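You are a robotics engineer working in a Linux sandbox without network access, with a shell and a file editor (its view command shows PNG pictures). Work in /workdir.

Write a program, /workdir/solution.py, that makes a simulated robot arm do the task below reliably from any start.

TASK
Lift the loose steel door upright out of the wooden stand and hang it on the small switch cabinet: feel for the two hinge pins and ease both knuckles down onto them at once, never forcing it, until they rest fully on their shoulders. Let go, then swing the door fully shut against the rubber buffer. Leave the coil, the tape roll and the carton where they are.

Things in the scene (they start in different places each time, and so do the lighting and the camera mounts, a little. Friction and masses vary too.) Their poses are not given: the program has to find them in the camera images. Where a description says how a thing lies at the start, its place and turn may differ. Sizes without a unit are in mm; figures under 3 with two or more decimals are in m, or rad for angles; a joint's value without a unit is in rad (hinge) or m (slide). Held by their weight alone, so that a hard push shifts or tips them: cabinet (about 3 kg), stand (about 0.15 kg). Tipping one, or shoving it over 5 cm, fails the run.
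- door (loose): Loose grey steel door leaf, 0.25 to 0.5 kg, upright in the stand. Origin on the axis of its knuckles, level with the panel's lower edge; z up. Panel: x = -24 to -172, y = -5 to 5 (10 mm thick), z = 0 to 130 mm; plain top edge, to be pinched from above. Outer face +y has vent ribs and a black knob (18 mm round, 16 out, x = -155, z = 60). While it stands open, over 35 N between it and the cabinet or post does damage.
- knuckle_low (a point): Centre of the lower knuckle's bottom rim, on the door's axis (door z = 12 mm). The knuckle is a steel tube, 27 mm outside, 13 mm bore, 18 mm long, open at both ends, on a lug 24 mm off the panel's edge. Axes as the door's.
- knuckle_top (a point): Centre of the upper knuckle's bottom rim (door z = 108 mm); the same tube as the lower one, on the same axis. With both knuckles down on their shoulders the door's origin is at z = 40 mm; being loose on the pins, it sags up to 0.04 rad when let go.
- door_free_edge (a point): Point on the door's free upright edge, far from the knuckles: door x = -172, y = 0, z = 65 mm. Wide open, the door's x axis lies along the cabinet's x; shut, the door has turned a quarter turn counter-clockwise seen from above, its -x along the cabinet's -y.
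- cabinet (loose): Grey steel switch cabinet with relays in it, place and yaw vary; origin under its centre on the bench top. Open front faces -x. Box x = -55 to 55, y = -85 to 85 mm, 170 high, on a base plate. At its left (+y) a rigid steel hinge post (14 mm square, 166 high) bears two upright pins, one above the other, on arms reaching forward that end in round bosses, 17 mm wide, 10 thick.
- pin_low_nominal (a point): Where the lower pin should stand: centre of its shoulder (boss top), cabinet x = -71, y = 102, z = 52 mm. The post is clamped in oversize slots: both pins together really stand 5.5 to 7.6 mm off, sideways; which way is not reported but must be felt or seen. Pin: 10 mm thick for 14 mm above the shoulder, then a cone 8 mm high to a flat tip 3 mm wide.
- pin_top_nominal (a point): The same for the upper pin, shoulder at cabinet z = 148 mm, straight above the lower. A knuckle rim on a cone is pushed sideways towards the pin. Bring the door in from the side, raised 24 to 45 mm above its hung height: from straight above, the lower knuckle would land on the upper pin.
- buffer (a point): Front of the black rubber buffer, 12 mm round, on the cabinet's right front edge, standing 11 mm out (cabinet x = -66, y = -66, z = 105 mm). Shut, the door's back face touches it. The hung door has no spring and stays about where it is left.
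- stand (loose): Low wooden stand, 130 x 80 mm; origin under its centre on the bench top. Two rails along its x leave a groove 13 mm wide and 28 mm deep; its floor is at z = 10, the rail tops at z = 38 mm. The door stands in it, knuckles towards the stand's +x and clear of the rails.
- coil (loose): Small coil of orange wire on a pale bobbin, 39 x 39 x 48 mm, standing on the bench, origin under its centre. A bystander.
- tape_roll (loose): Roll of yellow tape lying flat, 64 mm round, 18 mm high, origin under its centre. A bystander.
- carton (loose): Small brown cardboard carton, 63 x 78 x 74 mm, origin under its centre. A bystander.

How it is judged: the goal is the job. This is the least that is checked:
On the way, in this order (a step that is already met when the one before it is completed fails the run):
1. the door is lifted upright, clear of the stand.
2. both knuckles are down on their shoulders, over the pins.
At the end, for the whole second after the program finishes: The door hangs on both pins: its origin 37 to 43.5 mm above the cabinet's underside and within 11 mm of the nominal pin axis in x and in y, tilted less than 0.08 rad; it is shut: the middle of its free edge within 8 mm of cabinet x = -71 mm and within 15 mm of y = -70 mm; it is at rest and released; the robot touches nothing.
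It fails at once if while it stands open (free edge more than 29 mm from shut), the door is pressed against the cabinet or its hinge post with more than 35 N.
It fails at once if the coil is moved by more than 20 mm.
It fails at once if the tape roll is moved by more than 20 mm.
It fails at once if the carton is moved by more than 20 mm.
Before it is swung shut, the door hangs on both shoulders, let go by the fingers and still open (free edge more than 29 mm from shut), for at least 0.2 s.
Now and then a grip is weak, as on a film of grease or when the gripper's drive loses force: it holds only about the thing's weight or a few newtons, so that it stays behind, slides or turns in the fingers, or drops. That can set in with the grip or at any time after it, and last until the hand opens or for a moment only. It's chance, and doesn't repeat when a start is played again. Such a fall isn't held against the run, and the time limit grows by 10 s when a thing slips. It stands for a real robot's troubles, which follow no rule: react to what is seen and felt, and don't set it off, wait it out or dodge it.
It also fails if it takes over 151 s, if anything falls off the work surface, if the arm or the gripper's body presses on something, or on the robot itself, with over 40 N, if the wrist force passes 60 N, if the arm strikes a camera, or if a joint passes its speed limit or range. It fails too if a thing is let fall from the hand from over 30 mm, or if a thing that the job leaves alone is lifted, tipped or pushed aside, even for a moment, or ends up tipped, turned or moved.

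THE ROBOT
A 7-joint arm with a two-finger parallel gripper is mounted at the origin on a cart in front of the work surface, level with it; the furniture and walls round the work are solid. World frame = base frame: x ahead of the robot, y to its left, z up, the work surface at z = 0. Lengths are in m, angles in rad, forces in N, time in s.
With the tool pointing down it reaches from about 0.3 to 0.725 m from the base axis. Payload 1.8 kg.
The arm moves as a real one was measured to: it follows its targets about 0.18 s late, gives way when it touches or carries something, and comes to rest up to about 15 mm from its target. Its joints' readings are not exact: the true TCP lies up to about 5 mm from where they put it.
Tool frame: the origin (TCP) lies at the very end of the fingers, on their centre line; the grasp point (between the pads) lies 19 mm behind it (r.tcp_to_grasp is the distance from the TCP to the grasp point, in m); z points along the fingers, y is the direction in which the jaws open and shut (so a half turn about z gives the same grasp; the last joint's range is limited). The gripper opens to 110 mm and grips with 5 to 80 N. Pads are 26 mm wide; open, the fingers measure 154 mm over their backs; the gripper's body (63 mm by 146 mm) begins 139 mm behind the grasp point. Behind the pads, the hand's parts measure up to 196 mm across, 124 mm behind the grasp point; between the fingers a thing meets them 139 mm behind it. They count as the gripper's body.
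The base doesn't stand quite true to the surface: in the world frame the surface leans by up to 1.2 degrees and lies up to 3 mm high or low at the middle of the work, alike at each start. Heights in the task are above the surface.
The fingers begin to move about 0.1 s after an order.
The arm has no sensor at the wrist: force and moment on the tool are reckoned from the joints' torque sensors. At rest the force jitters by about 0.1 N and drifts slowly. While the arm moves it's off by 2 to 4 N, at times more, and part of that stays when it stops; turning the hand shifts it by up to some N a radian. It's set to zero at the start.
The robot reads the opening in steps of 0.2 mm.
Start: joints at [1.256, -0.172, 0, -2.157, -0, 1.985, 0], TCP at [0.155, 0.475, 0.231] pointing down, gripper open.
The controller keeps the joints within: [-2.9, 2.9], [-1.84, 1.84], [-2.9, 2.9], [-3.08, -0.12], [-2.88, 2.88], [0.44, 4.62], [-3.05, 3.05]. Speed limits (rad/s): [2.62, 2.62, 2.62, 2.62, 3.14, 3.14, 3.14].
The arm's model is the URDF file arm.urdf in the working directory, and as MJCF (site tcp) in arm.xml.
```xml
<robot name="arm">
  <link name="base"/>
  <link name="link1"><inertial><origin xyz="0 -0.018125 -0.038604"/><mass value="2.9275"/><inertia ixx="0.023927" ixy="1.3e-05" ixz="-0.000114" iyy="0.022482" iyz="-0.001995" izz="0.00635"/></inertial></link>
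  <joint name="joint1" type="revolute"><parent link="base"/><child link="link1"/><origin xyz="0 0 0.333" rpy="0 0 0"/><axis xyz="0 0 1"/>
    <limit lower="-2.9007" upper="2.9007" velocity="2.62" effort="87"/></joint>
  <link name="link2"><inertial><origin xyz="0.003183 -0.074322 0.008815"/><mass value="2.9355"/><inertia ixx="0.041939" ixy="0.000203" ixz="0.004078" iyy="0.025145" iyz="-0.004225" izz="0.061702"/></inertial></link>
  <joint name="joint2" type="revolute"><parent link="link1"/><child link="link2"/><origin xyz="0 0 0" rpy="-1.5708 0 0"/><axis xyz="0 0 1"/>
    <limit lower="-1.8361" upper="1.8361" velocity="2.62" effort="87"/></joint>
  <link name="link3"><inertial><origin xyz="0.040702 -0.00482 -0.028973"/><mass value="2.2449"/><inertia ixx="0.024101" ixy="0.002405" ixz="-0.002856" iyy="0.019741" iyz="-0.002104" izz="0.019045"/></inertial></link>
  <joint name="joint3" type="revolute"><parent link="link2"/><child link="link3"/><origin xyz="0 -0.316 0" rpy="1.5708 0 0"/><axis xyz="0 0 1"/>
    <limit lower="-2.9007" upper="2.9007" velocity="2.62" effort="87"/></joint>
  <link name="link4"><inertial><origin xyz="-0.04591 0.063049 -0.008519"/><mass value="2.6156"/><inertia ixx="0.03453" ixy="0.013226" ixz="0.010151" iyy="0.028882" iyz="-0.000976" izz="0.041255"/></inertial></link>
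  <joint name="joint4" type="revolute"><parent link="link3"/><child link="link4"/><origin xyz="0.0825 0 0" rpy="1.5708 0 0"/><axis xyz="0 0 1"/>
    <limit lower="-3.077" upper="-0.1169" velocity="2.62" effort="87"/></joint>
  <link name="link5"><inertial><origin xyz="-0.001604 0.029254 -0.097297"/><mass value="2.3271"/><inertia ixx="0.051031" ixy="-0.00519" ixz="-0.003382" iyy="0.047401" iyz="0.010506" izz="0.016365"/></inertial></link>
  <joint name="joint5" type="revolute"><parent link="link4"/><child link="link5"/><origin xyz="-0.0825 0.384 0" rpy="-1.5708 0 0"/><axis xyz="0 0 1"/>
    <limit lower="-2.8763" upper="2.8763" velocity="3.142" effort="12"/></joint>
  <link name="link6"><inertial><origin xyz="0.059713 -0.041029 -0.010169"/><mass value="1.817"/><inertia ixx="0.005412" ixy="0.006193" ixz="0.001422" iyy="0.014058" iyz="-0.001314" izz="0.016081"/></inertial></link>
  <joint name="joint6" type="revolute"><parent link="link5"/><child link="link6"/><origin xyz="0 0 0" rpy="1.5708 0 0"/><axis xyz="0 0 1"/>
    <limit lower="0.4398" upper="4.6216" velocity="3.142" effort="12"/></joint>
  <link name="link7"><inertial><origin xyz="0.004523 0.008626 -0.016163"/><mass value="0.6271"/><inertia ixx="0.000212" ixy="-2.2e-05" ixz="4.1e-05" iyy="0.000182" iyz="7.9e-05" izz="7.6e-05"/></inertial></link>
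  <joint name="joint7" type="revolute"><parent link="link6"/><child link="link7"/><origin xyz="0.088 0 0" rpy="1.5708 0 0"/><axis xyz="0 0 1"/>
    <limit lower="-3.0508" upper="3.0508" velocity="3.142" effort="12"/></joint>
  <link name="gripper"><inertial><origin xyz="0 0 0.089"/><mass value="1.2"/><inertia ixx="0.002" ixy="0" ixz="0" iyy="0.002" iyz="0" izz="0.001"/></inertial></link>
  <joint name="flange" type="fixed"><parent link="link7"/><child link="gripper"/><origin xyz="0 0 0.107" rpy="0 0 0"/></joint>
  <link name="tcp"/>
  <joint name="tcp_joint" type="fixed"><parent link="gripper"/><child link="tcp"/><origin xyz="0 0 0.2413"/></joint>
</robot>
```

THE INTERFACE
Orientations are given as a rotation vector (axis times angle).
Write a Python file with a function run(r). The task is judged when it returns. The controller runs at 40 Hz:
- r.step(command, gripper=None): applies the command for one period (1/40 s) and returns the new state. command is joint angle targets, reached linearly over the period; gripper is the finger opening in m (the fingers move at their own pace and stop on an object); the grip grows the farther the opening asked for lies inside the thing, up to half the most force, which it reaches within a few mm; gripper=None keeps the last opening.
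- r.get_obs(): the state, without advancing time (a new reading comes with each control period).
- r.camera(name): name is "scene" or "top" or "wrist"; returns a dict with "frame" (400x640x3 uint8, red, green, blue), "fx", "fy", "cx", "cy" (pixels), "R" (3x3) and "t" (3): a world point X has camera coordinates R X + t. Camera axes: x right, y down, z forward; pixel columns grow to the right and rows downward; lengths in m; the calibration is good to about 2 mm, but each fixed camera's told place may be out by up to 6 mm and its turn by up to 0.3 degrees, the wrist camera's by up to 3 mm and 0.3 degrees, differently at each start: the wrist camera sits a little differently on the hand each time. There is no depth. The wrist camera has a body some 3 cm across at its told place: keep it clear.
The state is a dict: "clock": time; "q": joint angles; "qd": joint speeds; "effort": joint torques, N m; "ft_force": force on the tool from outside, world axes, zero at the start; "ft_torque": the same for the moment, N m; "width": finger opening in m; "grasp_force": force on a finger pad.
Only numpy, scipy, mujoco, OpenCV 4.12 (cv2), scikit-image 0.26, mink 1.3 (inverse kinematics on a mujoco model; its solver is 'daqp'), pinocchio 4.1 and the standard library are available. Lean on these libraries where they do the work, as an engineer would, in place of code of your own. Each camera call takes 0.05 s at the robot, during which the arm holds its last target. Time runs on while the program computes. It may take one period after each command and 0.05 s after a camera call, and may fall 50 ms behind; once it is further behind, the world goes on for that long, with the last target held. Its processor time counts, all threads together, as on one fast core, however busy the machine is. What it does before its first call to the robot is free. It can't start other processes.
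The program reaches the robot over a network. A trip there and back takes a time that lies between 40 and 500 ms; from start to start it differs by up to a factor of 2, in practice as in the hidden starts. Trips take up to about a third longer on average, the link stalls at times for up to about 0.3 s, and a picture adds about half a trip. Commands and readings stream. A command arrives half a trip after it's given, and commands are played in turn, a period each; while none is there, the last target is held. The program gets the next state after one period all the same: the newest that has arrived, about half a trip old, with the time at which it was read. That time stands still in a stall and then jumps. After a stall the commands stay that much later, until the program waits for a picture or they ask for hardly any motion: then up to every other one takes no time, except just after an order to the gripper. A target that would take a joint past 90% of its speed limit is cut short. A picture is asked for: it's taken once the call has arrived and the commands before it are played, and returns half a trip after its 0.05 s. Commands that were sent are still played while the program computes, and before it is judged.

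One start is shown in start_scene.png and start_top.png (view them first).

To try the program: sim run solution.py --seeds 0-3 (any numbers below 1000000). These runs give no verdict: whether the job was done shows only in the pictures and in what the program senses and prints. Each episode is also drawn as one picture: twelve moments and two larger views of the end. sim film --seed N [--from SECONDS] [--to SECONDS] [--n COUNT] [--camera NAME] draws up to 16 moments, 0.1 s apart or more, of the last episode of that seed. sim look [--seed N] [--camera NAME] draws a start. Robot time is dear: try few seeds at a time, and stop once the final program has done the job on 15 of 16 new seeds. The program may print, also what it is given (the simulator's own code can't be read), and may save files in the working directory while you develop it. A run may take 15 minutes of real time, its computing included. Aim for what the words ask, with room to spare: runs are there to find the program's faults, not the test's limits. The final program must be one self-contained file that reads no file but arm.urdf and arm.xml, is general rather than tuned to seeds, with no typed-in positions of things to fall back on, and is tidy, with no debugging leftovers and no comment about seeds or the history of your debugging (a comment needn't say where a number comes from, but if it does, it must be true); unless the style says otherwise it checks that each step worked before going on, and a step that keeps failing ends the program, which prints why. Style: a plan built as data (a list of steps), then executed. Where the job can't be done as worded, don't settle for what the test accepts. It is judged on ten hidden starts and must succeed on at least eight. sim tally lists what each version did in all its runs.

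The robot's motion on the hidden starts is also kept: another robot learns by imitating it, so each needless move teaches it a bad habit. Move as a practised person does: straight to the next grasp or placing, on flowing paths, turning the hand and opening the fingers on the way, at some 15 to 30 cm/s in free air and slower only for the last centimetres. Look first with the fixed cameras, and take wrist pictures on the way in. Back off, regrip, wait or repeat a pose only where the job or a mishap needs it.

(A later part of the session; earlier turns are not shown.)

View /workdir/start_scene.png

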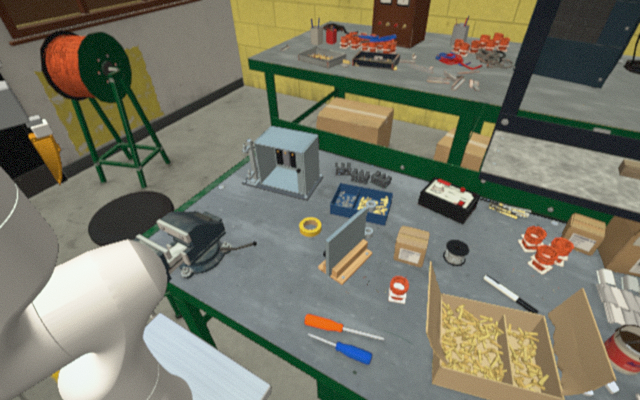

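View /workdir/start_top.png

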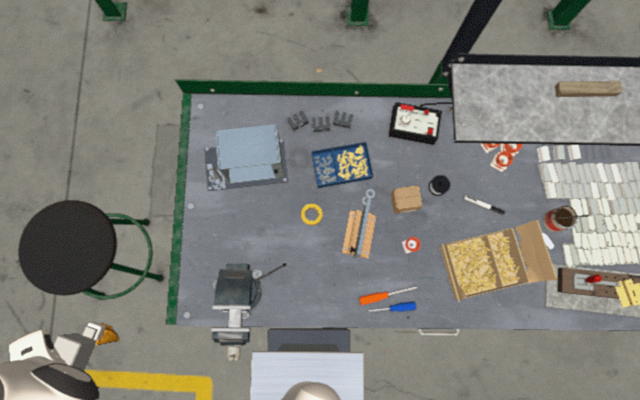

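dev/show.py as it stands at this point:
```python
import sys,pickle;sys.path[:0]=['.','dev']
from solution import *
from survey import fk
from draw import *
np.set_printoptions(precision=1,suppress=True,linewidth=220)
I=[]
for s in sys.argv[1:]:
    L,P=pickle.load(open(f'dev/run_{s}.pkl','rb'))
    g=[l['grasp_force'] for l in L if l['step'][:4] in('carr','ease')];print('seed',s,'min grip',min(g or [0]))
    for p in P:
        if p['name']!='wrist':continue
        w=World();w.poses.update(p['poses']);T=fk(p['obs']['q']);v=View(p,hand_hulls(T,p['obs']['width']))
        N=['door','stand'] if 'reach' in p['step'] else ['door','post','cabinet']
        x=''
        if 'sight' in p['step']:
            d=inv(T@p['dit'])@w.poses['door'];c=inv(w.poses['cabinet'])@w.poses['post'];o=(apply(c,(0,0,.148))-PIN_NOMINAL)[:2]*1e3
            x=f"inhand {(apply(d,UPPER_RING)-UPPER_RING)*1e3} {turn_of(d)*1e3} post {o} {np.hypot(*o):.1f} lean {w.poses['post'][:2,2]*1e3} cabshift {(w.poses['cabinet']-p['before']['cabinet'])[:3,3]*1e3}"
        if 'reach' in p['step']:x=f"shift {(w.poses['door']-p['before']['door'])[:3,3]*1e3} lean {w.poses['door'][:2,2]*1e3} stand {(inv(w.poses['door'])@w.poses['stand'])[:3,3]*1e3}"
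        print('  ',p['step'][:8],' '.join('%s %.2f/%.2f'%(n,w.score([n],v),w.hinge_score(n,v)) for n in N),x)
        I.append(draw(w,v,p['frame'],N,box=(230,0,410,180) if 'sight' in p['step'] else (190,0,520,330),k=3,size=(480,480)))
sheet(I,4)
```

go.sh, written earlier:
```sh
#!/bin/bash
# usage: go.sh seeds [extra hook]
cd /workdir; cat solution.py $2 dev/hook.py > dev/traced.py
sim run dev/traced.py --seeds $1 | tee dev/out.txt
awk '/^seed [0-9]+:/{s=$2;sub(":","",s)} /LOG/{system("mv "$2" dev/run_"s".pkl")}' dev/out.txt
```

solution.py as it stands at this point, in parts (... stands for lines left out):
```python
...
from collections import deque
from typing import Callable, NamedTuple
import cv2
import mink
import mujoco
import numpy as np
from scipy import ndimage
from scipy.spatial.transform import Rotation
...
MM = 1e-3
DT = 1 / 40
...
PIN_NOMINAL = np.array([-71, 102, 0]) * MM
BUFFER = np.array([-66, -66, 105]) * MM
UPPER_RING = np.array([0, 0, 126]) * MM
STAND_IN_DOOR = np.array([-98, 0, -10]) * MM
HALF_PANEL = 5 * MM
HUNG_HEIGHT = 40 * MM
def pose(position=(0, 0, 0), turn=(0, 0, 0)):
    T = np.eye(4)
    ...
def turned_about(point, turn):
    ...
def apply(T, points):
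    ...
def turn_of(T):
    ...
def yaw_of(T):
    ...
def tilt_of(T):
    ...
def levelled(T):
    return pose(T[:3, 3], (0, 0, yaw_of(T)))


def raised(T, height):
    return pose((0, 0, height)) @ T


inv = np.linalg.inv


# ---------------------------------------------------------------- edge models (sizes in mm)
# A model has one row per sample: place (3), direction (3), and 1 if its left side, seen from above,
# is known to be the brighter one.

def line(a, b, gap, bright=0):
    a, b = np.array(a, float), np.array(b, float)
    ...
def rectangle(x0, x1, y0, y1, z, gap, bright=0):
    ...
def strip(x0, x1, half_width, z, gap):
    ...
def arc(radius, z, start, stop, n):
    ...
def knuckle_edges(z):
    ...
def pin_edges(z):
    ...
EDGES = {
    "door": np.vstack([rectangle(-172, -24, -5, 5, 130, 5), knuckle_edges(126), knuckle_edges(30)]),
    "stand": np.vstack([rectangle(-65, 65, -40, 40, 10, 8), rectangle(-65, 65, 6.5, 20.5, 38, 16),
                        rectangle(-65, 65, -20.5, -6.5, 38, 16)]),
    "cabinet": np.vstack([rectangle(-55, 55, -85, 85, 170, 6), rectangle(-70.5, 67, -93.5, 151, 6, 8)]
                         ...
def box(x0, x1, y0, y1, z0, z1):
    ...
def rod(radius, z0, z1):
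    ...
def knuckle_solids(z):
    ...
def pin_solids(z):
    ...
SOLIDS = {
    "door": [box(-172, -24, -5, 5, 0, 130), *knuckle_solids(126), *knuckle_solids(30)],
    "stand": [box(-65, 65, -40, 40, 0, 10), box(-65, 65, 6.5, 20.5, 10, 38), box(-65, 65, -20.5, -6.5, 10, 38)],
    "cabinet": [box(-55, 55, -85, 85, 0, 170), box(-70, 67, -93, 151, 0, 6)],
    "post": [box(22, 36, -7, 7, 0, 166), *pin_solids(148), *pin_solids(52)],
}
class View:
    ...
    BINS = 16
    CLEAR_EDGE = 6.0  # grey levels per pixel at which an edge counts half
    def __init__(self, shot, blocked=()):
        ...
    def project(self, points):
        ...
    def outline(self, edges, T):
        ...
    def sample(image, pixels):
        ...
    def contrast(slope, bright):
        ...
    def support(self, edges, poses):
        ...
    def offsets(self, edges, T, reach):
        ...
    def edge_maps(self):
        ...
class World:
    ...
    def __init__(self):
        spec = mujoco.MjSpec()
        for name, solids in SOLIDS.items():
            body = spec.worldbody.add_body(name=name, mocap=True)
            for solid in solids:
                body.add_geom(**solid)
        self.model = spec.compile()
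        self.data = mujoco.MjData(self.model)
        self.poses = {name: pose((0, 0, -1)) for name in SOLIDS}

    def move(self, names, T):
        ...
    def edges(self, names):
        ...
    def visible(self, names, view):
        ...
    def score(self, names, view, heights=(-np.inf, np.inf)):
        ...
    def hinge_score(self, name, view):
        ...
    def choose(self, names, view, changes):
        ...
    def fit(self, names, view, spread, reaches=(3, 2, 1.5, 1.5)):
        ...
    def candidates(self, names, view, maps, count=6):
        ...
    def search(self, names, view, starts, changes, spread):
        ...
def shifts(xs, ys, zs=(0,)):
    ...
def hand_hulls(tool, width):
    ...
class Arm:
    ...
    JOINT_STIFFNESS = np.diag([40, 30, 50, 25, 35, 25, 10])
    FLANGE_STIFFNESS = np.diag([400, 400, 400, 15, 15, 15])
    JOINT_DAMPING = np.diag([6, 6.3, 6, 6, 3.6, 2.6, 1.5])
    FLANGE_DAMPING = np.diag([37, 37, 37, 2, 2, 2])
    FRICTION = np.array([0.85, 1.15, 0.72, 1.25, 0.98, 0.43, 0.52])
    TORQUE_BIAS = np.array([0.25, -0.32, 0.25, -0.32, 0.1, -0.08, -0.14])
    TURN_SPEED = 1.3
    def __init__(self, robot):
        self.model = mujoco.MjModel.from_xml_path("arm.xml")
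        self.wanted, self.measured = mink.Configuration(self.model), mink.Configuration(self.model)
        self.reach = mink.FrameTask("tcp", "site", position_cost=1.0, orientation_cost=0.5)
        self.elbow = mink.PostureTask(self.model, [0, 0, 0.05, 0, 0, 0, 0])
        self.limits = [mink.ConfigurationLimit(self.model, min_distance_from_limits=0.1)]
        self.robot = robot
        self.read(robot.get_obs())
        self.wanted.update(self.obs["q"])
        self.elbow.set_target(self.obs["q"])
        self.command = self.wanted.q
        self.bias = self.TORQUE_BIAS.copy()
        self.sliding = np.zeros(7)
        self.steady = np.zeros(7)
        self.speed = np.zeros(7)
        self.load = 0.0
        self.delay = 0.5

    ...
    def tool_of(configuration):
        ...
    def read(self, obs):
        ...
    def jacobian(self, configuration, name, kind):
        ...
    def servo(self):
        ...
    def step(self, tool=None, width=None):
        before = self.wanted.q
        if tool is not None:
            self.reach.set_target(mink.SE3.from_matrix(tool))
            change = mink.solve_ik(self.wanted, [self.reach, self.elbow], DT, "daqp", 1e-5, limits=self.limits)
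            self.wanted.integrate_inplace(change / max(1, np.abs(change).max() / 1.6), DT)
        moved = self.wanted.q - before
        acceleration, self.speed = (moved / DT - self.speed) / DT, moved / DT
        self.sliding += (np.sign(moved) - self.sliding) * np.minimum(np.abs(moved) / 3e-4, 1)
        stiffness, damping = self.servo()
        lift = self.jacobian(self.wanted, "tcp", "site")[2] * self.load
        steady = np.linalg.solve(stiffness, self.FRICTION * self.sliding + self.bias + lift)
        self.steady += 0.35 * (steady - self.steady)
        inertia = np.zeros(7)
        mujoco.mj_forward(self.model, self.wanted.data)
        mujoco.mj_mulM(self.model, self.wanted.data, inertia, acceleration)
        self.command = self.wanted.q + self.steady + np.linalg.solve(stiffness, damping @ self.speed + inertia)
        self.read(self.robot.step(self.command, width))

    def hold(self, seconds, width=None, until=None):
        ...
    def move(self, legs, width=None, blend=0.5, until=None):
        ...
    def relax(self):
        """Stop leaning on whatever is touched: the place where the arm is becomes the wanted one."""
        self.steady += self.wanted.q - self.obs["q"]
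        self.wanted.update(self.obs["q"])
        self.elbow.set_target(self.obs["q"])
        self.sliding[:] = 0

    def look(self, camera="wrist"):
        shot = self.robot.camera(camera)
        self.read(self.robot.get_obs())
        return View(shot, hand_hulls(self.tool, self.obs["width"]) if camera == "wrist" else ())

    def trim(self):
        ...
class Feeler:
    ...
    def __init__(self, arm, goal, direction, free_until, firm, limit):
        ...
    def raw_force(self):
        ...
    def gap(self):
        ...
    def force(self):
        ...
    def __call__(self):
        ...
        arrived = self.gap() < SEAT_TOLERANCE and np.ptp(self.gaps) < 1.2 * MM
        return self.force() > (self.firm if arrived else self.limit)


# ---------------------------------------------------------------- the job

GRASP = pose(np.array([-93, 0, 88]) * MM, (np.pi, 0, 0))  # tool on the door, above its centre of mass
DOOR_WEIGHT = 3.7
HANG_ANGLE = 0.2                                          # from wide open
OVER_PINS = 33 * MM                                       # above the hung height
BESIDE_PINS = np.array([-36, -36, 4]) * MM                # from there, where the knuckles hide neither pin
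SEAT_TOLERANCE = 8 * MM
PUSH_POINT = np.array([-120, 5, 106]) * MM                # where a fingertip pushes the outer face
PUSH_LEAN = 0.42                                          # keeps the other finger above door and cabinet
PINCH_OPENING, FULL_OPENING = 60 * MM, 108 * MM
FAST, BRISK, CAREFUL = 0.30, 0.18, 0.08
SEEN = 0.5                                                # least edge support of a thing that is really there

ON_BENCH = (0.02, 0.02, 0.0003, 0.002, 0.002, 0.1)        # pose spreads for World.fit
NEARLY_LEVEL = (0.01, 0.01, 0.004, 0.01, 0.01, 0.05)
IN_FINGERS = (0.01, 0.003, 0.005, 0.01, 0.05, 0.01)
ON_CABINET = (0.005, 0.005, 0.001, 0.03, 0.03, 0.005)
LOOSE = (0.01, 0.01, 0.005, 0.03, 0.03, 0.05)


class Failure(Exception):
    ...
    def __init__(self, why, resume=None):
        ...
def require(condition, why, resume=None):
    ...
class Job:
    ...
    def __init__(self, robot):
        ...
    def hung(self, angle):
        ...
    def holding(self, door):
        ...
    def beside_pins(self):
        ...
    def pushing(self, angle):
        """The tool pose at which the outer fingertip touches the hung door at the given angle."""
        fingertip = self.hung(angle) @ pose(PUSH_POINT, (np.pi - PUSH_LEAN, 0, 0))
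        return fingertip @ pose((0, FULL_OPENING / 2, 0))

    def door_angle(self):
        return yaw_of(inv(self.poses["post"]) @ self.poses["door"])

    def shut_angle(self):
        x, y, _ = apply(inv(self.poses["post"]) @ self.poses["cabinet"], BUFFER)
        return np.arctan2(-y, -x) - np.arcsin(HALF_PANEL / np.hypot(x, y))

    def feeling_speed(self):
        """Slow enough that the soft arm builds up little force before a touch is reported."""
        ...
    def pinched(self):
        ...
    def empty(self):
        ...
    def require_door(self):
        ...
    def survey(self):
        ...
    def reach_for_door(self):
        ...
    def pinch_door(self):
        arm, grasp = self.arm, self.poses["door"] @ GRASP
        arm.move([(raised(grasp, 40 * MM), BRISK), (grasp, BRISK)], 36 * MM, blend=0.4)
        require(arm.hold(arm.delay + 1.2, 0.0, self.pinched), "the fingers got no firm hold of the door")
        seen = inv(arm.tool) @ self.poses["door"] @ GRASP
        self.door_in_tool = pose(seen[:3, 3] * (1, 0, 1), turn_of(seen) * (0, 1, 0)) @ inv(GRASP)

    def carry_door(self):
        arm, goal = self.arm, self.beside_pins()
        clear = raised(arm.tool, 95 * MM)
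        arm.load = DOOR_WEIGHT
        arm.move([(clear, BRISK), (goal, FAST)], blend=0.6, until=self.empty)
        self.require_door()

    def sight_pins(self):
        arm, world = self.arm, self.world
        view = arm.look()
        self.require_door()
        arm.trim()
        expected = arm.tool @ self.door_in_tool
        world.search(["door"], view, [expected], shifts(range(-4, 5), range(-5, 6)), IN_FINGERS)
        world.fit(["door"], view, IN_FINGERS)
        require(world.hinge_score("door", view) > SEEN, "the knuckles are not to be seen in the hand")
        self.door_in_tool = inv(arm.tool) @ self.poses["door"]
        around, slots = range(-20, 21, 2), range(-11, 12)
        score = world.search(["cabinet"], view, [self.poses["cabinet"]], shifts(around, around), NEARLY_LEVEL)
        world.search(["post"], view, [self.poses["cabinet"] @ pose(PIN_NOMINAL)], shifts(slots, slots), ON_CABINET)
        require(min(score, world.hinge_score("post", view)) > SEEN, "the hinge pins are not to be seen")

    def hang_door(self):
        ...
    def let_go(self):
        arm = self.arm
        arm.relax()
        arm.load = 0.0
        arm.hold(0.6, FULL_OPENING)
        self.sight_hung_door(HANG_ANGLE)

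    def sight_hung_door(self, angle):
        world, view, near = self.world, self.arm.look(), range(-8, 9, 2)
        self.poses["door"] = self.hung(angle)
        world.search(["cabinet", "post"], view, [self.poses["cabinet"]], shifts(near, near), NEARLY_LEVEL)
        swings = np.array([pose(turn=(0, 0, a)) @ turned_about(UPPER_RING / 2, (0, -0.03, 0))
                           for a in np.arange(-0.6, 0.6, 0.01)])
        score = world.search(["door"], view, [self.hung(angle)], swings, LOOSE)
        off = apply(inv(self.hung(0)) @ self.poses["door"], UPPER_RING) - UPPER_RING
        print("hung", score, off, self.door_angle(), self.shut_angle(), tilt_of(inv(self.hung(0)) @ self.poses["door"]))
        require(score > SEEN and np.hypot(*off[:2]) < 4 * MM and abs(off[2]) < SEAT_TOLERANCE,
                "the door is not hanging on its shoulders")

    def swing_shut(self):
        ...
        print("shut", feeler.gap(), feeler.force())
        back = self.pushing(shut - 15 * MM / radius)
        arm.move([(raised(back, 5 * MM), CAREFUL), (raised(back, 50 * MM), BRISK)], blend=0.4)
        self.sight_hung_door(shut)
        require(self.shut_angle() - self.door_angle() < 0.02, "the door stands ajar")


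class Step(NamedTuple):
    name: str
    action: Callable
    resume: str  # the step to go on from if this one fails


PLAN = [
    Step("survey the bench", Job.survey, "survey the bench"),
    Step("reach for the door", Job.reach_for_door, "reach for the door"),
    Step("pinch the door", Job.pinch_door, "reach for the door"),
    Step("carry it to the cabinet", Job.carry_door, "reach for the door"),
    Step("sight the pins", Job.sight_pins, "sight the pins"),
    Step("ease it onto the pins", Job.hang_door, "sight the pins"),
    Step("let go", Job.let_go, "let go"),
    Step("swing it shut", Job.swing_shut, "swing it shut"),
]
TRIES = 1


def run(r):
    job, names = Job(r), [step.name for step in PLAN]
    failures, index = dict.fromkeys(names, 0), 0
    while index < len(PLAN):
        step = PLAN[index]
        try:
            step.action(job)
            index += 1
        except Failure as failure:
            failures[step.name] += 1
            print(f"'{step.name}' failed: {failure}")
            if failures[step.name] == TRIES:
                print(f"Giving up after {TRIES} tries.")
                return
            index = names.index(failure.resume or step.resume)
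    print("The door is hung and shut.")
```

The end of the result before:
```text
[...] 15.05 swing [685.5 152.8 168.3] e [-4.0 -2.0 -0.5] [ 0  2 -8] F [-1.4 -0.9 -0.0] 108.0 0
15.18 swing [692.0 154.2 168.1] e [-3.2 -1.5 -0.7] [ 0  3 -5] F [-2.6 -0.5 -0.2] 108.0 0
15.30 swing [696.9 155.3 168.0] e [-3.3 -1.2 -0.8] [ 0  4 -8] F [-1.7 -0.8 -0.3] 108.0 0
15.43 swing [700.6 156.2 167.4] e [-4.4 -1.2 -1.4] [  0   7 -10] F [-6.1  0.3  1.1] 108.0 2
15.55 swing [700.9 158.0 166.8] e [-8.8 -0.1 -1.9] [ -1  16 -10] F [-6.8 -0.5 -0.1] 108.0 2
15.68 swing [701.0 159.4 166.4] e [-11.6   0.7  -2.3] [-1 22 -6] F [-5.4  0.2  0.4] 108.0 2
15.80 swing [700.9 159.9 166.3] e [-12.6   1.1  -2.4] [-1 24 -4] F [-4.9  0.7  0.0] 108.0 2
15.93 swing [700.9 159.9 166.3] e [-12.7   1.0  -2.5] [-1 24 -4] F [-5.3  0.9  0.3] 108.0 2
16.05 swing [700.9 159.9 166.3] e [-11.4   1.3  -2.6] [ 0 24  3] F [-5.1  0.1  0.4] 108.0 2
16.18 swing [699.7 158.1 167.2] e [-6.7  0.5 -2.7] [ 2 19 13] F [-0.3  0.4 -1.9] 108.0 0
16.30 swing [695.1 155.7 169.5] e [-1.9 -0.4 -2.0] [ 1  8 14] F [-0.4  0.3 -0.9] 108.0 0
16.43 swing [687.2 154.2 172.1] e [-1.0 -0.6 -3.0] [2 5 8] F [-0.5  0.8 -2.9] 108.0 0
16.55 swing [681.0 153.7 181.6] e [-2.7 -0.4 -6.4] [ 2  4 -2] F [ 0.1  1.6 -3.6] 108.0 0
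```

```bash
cd /workdir; python3 - <<'E'
s=open('solution.py').read()
def rep(a,b):
    global s
    assert s.count(a)==1,a
    s=s.replace(a,b)
rep('''        self.read(self.robot.get_obs())
        return View''','''        self.read(self.robot.get_obs())
        if not self.at_rest():
            self.hold(1.0, until=self.at_rest)
        return View''')
rep('''    def look(self''','''    def at_rest(self):
        return np.abs(self.obs["qd"]).max() < 0.02

    def look(self''')
rep("        self.command = self.wanted.q\n","")
s=s.replace("self.command","command")
a=s.index("    def sight_pins");b=s.index("    def sight_hung_door")
s=s[:a]+'''    def sight_held_door(self, view):
        """Find the door in the fingers, searching widely if it has slid or turned there."""
        world, expected = self.world, self.arm.tool @ self.door_in_tool
        world.search(["door"], view, [expected], shifts(range(-4, 5), range(-5, 6)), IN_FINGERS)
        if world.hinge_score("door", view) < CLEARLY_SEEN:
            starts = [self.poses["door"]] + [expected @ turned_about(PADS, (0, turn, 0))
                                             for turn in np.arange(-0.48, 0.5, 0.04)]
            slides = shifts(np.arange(-15, 16, 1.5), (-2, 0, 2), range(-40, 21, 5))
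            world.search(["door"], view, starts, slides, IN_FINGERS)
        world.fit(["door"], view, IN_FINGERS)
        require(world.score(["door"], view) > SEEN, "the knuckles are not to be seen in the hand")
        self.door_in_tool = inv(self.arm.tool) @ self.poses["door"]

    def sight_pins(self):
        arm, world = self.arm, self.world
        view, around, slots = arm.look(), range(-20, 21, 2), range(-11, 12)
        self.require_door()
        arm.trim()
        self.sight_held_door(view)
        score = world.search(["cabinet", "post"], view, [self.poses["cabinet"]], shifts(around, around), NEARLY_LEVEL,
                             by=["cabinet"])
        world.search(["post"], view, [self.poses["cabinet"] @ pose(PIN_NOMINAL)], shifts(slots, slots), ON_CABINET)
        require(min(score, world.hinge_score("post", view)) > SEEN, "the hinge pins are not to be seen")
        require(tilt_of(inv(self.poses["post"]) @ self.poses["door"]) < 0.08, "the door has turned in the fingers")

    def hang_door(self):
        arm, hung = self.arm, self.hung(HANG_ANGLE)
        over, seated, beyond = (self.holding(hung @ pose((0, 0, z))) for z in (OVER_PINS, 0, -16 * MM))
        legs = [] if self.on_axis() else [(over, CAREFUL)]
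        feeler = Feeler(arm, seated[:3, 3], -hung[:3, 2], free_until=26 * MM, firm=4.0, limit=8.0)
        felt = (arm.move(legs + [(beyond, self.feeling_speed())], until=feeler)
                or arm.hold(arm.delay, until=feeler))
        print("hang", felt, feeler.gap(), feeler.force())
        arm.relax()
        if not self.empty() and not (felt and abs(feeler.gap()) < SEAT_TOLERANCE):
            self.sight_held_door(arm.look())
            require(self.on_shoulders(), "the knuckles did not come down onto the shoulders")

    def back_off(self):
        """Take the held door off the pins, if it is over them, and hold it upright beside them again."""
        self.poses["door"] = self.arm.tool @ self.door_in_tool
        legs = [(self.beside_pins(), CAREFUL)]
        if np.hypot(*self.knuckle_offset()[:2]) < 25 * MM:
            legs.insert(0, (raised(self.arm.tool, OVER_PINS - self.knuckle_offset()[2]), CAREFUL / 2))
        self.arm.move(legs)

    def let_go(self):
        self.arm.load = 0.0
        self.arm.hold(0.45, FULL_OPENING)
        self.sight_hung_door(HANG_ANGLE)

    def take_hold_again(self):
        """Pinch a door that was left high on its pins."""
        require(self.on_axis(), "the door is off its pins")
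        self.arm.move([(self.poses["door"] @ GRASP, CAREFUL)], PINCH_OPENING)
        self.close_fingers()
        self.arm.load = DOOR_WEIGHT

'''+s[b:]
rep('''world.search(["cabinet", "post"], view, [self.poses["cabinet"]], shifts(around, around), NEARLY_LEVEL,
                             by=["cabinet"])''','''world.search(["cabinet"], view, [self.poses["cabinet"]], shifts(around, around), NEARLY_LEVEL)''')
rep('''        off = apply(inv(self.hung(0)) @ self.poses["door"], UPPER_RING) - UPPER_RING
        print("hung", score, off,''','''        print("hung", score, self.knuckle_offset(),''')
rep('''        require(score > SEEN and np.hypot(*off[:2]) < 4 * MM and abs(off[2]) < SEAT_TOLERANCE,
                "the door is not hanging on its shoulders")''','''        if score < SEEN:
            self.poses["door"] = NOWHERE
        require(self.on_shoulders(), "the door is not hanging on its shoulders")''')
rep("{name: pose((0, 0, -1)) for name in SOLIDS}","dict.fromkeys(SOLIDS, NOWHERE)")
rep("inv = np.linalg.inv\n","inv = np.linalg.inv\nNOWHERE = pose((-9, 0, -9))  # the pose of a thing that has not been found\n")
rep('''    def shut_angle(''','''    def knuckle_offset(self):
        """Where the upper knuckle was last seen, from its seat."""
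        return apply(inv(self.hung(0)) @ self.poses["door"], UPPER_RING) - UPPER_RING

    def on_axis(self):
        return np.hypot(*self.knuckle_offset()[:2]) < 5 * MM

    def on_shoulders(self):
        return self.on_axis() and abs(self.knuckle_offset()[2]) < SEAT_TOLERANCE

    def shut_angle(''')
rep('''        require(arm.hold(arm.delay + 1.2''','''        self.close_fingers()

    def close_fingers(self):
        arm = self.arm
        require(arm.hold(arm.delay + 1.2''')
rep("DOOR_WEIGHT = 3.7\n","PADS = np.array([-93, 0, 107]) * MM\nDOOR_WEIGHT = 3.7\n")
rep("\nON_BENCH =","CLEARLY_SEEN = 0.66\n\nON_BENCH =")
a=s.index("class Step(")
s=s[:a]+'''class Step(NamedTuple):
    name: str
    action: Callable
    resume: str              # the step to go on from if this one fails,
    remedy: Callable = None  # and what to do before that


PLAN = [
    Step("survey the bench", Job.survey, "survey the bench"),
    Step("reach for the door", Job.reach_for_door, "reach for the door"),
    Step("pinch the door", Job.pinch_door, "reach for the door"),
    Step("carry it to the cabinet", Job.carry_door, "reach for the door"),
    Step("sight the pins", Job.sight_pins, "sight the pins", Job.back_off),
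    Step("ease it onto the pins", Job.hang_door, "sight the pins", Job.back_off),
    Step("let go", Job.let_go, "ease it onto the pins", Job.take_hold_again),
    Step("swing it shut", Job.swing_shut, "swing it shut"),
]
TRIES = 4


def run(r):
    job, names = Job(r), [step.name for step in PLAN]
    failures, index = dict.fromkeys(names, 0), 0
    while index < len(PLAN):
        step = PLAN[index]
        try:
            step.action(job)
            index += 1
        except Failure as failure:
            print(f"'{step.name}' failed: {failure}.")
            failures[step.name] += 1
            try:
                require(failures[step.name] < TRIES, f"it failed {TRIES} times")
                if step.remedy and not failure.resume:
                    step.remedy(job)
            except Failure as reason:
                print(f"Giving up: {reason}.")
                return
            index = names.index(failure.resume or step.resume)
    print("The door is hung and shut.")
'''
open('solution.py','w').write(s)
E
dev/go.sh 1-8 | grep -v 'survey\|carry it to the cabinet  err\|LOG\|printed\|drawn\|let go   \|shut    '; python3 dev/show.py 1 2 3 4 5 6 7 8
```

```text
seed 1: ran (21.79 s, 0.27 s of it while the program computed)
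  peaks (forces smoothed over 0.04 s; joint_speed as a share of its limit): {'wrist_N': 5.75, 'joint_speed': 0.51}
    [ 5.58] reach for the door       err [ 0.9  0.9 -0.4] [-0. -0. -0.] delay 0.53
    [ 7.12] pinch the door           err [-0.3  0.4 -1.2] [ 1. -0.  0.] delay 0.53
    [10.35] sight the pins           err [-0.2  0.9 -1.1] [1. 2. 1.] delay 0.53
    hang True -0.0025492254522795172 4.207371744041408
    [14.25] ease it onto the pins    err [0. 0. 0.] [ 0. -0.  0.] delay 0.53
    hung 0.6469171 [-0.002  -0.0011 -0.0015] 0.21518861634171402 1.5775464961564323 0.03703075733446184
    shut -0.001703770923897761 2.5535625801840767
    hung 0.7015306 [ 0.0003 -0.0017 -0.0014] 1.577958173972732 1.5775464961564327 0.03127784526172714
    The door is hung and shut.
seed 2: ran (19.68 s, 0.26 s of it while the program computed)
  peaks (forces smoothed over 0.04 s; joint_speed as a share of its limit): {'wrist_N': 6.19, 'joint_speed': 0.51}
    [ 4.96] reach for the door       err [ 0.9  0.6 -0.3] [0. 0. 0.] delay 0.41
    [ 6.38] pinch the door           err [-0.1  0.4 -1.3] [ 0. -0.  1.] delay 0.41
    [ 9.55] sight the pins           err [-0.9  0.6 -1.8] [-1.  3. -0.] delay 0.41
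    hang True -0.0026277685246655774 4.320506489355848
    [12.78] ease it onto the pins    err [0. 0. 0.] [-0. -0. -0.] delay 0.41
    hung 0.7062889 [-0.0021 -0.0011 -0.0009] 0.20374826842980454 1.5663926543821416 0.03738652332828828
    shut -0.001969576591973753 2.720839218100218
    hung 0.7563938 [-0.0001 -0.0021 -0.0004] 1.5637641930865533 1.5663926543821403 0.035939346880596204
    The door is hung and shut.
seed 3: ran (19.48 s, 0.28 s of it while the program computed)
  peaks (forces smoothed over 0.04 s; joint_speed as a share of its limit): {'wrist_N': 5.43, 'joint_speed': 0.51}
    [ 5.03] reach for the door       err [ 0.9  0.8 -0.4] [-0. -0. -0.] delay 0.39
    [ 6.46] pinch the door           err [-0.3  0.3 -1.1] [-0.  0.  1.] delay 0.39
    [ 9.40] sight the pins           err [ 0.5  1.1 -0.4] [1. 0. 1.] delay 0.39
    hang True -0.004123267413657873 4.302042822928968
    [12.75] ease it onto the pins    err [0. 0. 0.] [-0. -0.  0.] delay 0.39
    hung 0.70297813 [-0.0021 -0.0011 -0.0013] 0.21549651643488824 1.5846434105981102 0.03988128056039157
    shut 4.509448500493715e-05 5.611634472751459
    hung 0.7625244 [-0.0002 -0.0019 -0.0003] 1.5874408242203761 1.5846434105981102 0.03229195447943553
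    The door is hung and shut.
seed 4: ran (18.55 s, 0.26 s of it while the program computed)
  peaks (forces smoothed over 0.04 s; joint_speed as a share of its limit): {'wrist_N': 5.92, 'joint_speed': 0.51}
    [ 4.73] reach for the door       err [ 0.9  0.8 -0.4] [-0. -0.  0.] delay 0.33
    [ 6.11] pinch the door           err [-0.2  0.5 -1.2] [ 1. -0.  0.] delay 0.33
    [ 9.18] sight the pins           err [-0.   0.6  0.1] [ 0.  1. -0.] delay 0.33
    hang True -0.006468276547789915 4.007847211590941
    [12.21] ease it onto the pins    err [0. 0. 0.] [-0.  0. -0.] delay 0.33
    hung 0.76921153 [-0.002  -0.001  -0.0018] 0.20131063467106247 1.5648572100150473 0.03463243845788936
    shut 0.0005894328562296115 4.623326245366205
    hung 0.7503389 [-0.0001 -0.0017 -0.0004] 1.567175098261604 1.5648572100150484 0.03012617333263036
    The door is hung and shut.
seed 5: ran (18.82 s, 0.34 s of it while the program computed)
  peaks (forces smoothed over 0.04 s; joint_speed as a share of its limit): {'wrist_N': 6.09, 'joint_speed': 0.51}
    [ 4.91] reach for the door       err [ 1.   0.7 -0.2] [ 0. -0. -0.] delay 0.34
    [ 6.28] pinch the door           err [-0.2  0.7 -1.5] [ 1. -0.  1.] delay 0.34
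    [ 9.43] sight the pins           err [-0.5  0.7 -1.7] [-0.  3. -0.] delay 0.34
    hang True -0.0033516199550607407 4.068050076367893
    [12.40] ease it onto the pins    err [0. 0. 0.] [0. 0. 0.] delay 0.34
    hung 0.7381172 [-0.0022 -0.0011 -0.0011] 0.21015541853187086 1.584975308226745 0.037851862643397176
    shut 0.0016482801681631028 4.907707007303425
    hung 0.743309 [-0.     -0.0019 -0.0006] 1.5873810087359304 1.5849753082267461 0.033177778555473804
    The door is hung and shut.
seed 6: ran (19.67 s, 0.33 s of it while the program computed)
  peaks (forces smoothed over 0.04 s; joint_speed as a share of its limit): {'wrist_N': 5.39, 'joint_speed': 0.51}
    [ 5.06] reach for the door       err [ 1.1  0.7 -0.4] [-0. -0. -0.] delay 0.42
    [ 6.51] pinch the door           err [-0.5  0.2 -1.3] [0. 1. 1.] delay 0.42
    [ 9.56] sight the pins           err [-0.2  0.7 -0.2] [0. 1. 1.] delay 0.42
    hang True -0.0022126546582358422 4.331056059290564
    [12.83] ease it onto the pins    err [0. 0. 0.] [-0. -0.  0.] delay 0.42
    hung 0.7409964 [-0.0021 -0.0011 -0.0009] 0.20475439212710678 1.553852597009441 0.037365974124459966
    shut 8.148216327477032e-06 3.9147700481997254
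    hung 0.7516433 [-0.0002 -0.002  -0.0001] 1.5549861927504762 1.5538525970094414 0.03384005993395365
    The door is hung and shut.
seed 7: ran (21.68 s, 0.33 s of it while the program computed)
  peaks (forces smoothed over 0.04 s; joint_speed as a share of its limit): {'wrist_N': 5.26, 'joint_speed': 0.51}
    [ 5.33] reach for the door       err [ 0.8  0.5 -0.4] [0. 1. 0.] delay 0.53
    [ 6.88] pinch the door           err [-0.1  0.4 -1.3] [ 0. -0.  0.] delay 0.53
    [10.19] sight the pins           err [-0.2  0.6  0.1] [0. 1. 0.] delay 0.53
    hang True -0.003118606449527014 4.390294387685159
    [14.22] ease it onto the pins    err [0. 0. 0.] [ 0. -0.  0.] delay 0.53
    hung 0.73241216 [-0.0024 -0.001   0.    ] 0.20978440240023288 1.5766705603305506 0.04380333234336244
    shut 2.5073098446297272e-05 2.9444554458579932
    hung 0.7352257 [-0.0002 -0.002  -0.0002] 1.5739366863781563 1.5766705603305513 0.03498468770464847
    The door is hung and shut.
seed 8: ran (19.53 s, 0.65 s of it while the program computed)
  peaks (forces smoothed over 0.04 s; joint_speed as a share of its limit): {'wrist_N': 6.52, 'joint_speed': 0.51}
    [ 5.02] reach for the door       err [ 1.   0.7 -0.3] [ 0. -0.  0.] delay 0.38
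    [ 6.42] pinch the door           err [-0.2  0.6 -1.3] [ 1. -0. -0.] delay 0.38
    [ 9.47] sight the pins           err [0.6 0.9 1.1] [ 1. -1.  0.] delay 0.38
    hang True -0.0019055265497985342 4.244680844999966
    [12.87] ease it onto the pins    err [0. 0. 0.] [ 0. -0. -0.] delay 0.38
    hung 0.70400256 [-0.0024 -0.0012  0.0004] 0.21492448539026296 1.5582075317378703 0.03815244770767505
    shut -0.001654032645940875 5.224818694552086
    hung 0.75891566 [-0.0003 -0.002   0.    ] 1.5605899324583044 1.5582075317378699 0.03427422236589434
    The door is hung and shut.
8 run
seed 1 min grip 26.715286374092102
   reach fo door 0.73/0.73 stand 0.76/0.00 shift [-0.6 -6.2 -4.2] lean [13.1  8.1] stand [-98.3   0.4  -9.1]
   sight th door 0.72/0.71 post 0.76/0.69 cabinet 0.73/0.71 inhand [ 1.5  1.  -8.3] [ 0.8 36.  -5.4] post [-1.2  6.8] 6.9 lean [4.5 8.1] cabshift [ 3.8 -2.7 -1.6]
   let go door 0.65/0.64 post 0.81/0.00 cabinet 0.69/0.67 
   swing it door 0.70/0.69 post 0.82/0.78 cabinet 0.61/0.59 
seed 2 min grip 39.96658330230239
   reach fo door 0.78/0.77 stand 0.77/0.00 shift [-4.6 -9.5 -4.3] lean [11.   9.5] stand [-97.5   0.1 -11. ]
   sight th door 0.74/0.74 post 0.80/0.72 cabinet 0.78/0.74 inhand [ 1.5 -1.7 -0.8] [ 4.7 -0.4 -1.3] post [0.7 7.3] 7.4 lean [ 1.3 10.4] cabshift [ 1.9 -6.2 -0.9]
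   let go door 0.71/0.70 post 0.81/0.00 cabinet 0.77/0.76 
   swing it door 0.76/0.73 post 0.82/0.75 cabinet 0.74/0.71 
seed 3 min grip 39.97395196585785
   reach fo door 0.78/0.78 stand 0.79/0.00 shift [-2.6 -2.8 -6. ] lean [10.8  3.7] stand [-97.1   0.1  -9.5]
   sight th door 0.78/0.78 post 0.81/0.74 cabinet 0.76/0.73 inhand [ 0.4 -1.3  1.8] [ 6.4  3.3 -8.4] post [-2.5  6.7] 7.1 lean [5.8 7.1] cabshift [ 4.6  0.5 -0.7]
   let go door 0.70/0.70 post 0.83/0.00 cabinet 0.73/0.73 
   swing it door 0.76/0.75 post 0.84/0.81 cabinet 0.71/0.70 
seed 4 min grip 39.98604638152756
   reach fo door 0.79/0.79 stand 0.67/0.00 shift [ 3.9 -7.4 -7.1] lean [12.5  7.9] stand [-98.5  -0.   -8.2]
   sight th door 0.78/0.75 post 0.77/0.67 cabinet 0.71/0.70 inhand [ 1.4 -1.  -0.3] [ 6.6 -0.8  0.8] post [1.  6.3] 6.4 lean [-0.4  6.6] cabshift [10.  -3.3  0.6]
   let go door 0.77/0.77 post 0.84/0.00 cabinet 0.74/0.74 
   swing it door 0.75/0.73 post 0.81/0.74 cabinet 0.76/0.74 
seed 5 min grip 39.97459161008919
   reach fo door 0.79/0.78 stand 0.75/0.00 shift [-0.3 -6.5 -6.2] lean [14.1  8.9] stand [-98.    0.3  -9. ]
   sight th door 0.79/0.79 post 0.79/0.70 cabinet 0.80/0.76 inhand [ 2.1 -2.1  0.5] [ 5.6 -2.6 -4.7] post [-2.5  6.5] 7.0 lean [1.8 8.8] cabshift [ 8.1 -2.9 -1.4]
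   let go door 0.74/0.71 post 0.85/0.00 cabinet 0.76/0.76 
   swing it door 0.74/0.72 post 0.82/0.74 cabinet 0.69/0.67 
seed 6 min grip 39.97067012559549
   reach fo door 0.79/0.78 stand 0.59/0.00 shift [-6.1 -8.2 -2.1] lean [11.2  5.6] stand [-97.8   0.1 -10.3]
   sight th door 0.79/0.78 post 0.80/0.72 cabinet 0.76/0.73 inhand [ 0.4 -1.8  0.8] [ 6.1 -2.8 -1.1] post [3. 7.] 7.6 lean [4.7 8.2] cabshift [ 1.  -7.4  1. ]
   let go door 0.74/0.74 post 0.84/0.00 cabinet 0.75/0.73 
   swing it door 0.75/0.73 post 0.84/0.77 cabinet 0.73/0.72 
seed 7 min grip 39.986853206419255
   reach fo door 0.75/0.75 stand 0.73/0.00 shift [-1.1 -3.7 -5.8] lean [11.3  7.1] stand [-96.8  -0.1 -10.4]
   sight th door 0.74/0.72 post 0.78/0.69 cabinet 0.75/0.69 inhand [ 1.  -0.2  2.4] [ 0.9  3.4 -3.5] post [-1.   7.4] 7.4 lean [3.4 6.1] cabshift [7.1 1.4 0.5]
   let go door 0.73/0.68 post 0.81/0.00 cabinet 0.71/0.68 
   swing it door 0.74/0.71 post 0.82/0.76 cabinet 0.69/0.69 
seed 8 min grip 19.8359477519989
   reach fo door 0.77/0.75 stand 0.72/0.00 shift [-5.7 -0.8 -3.6] lean [11.8  7.5] stand [-96.8  -0.2 -11.6]
   sight th door 0.78/0.77 post 0.80/0.72 cabinet 0.77/0.76 inhand [ 1.9 -0.5 -6.4] [-1.6 33.4 -6.6] post [2.2 6.7] 7.1 lean [ 3.4 11.9] cabshift [ 1.   2.5 -1.1]
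   let go door 0.70/0.70 post 0.85/0.00 cabinet 0.76/0.74 
   swing it door 0.76/0.74 post 0.85/0.80 cabinet 0.64/0.60
```

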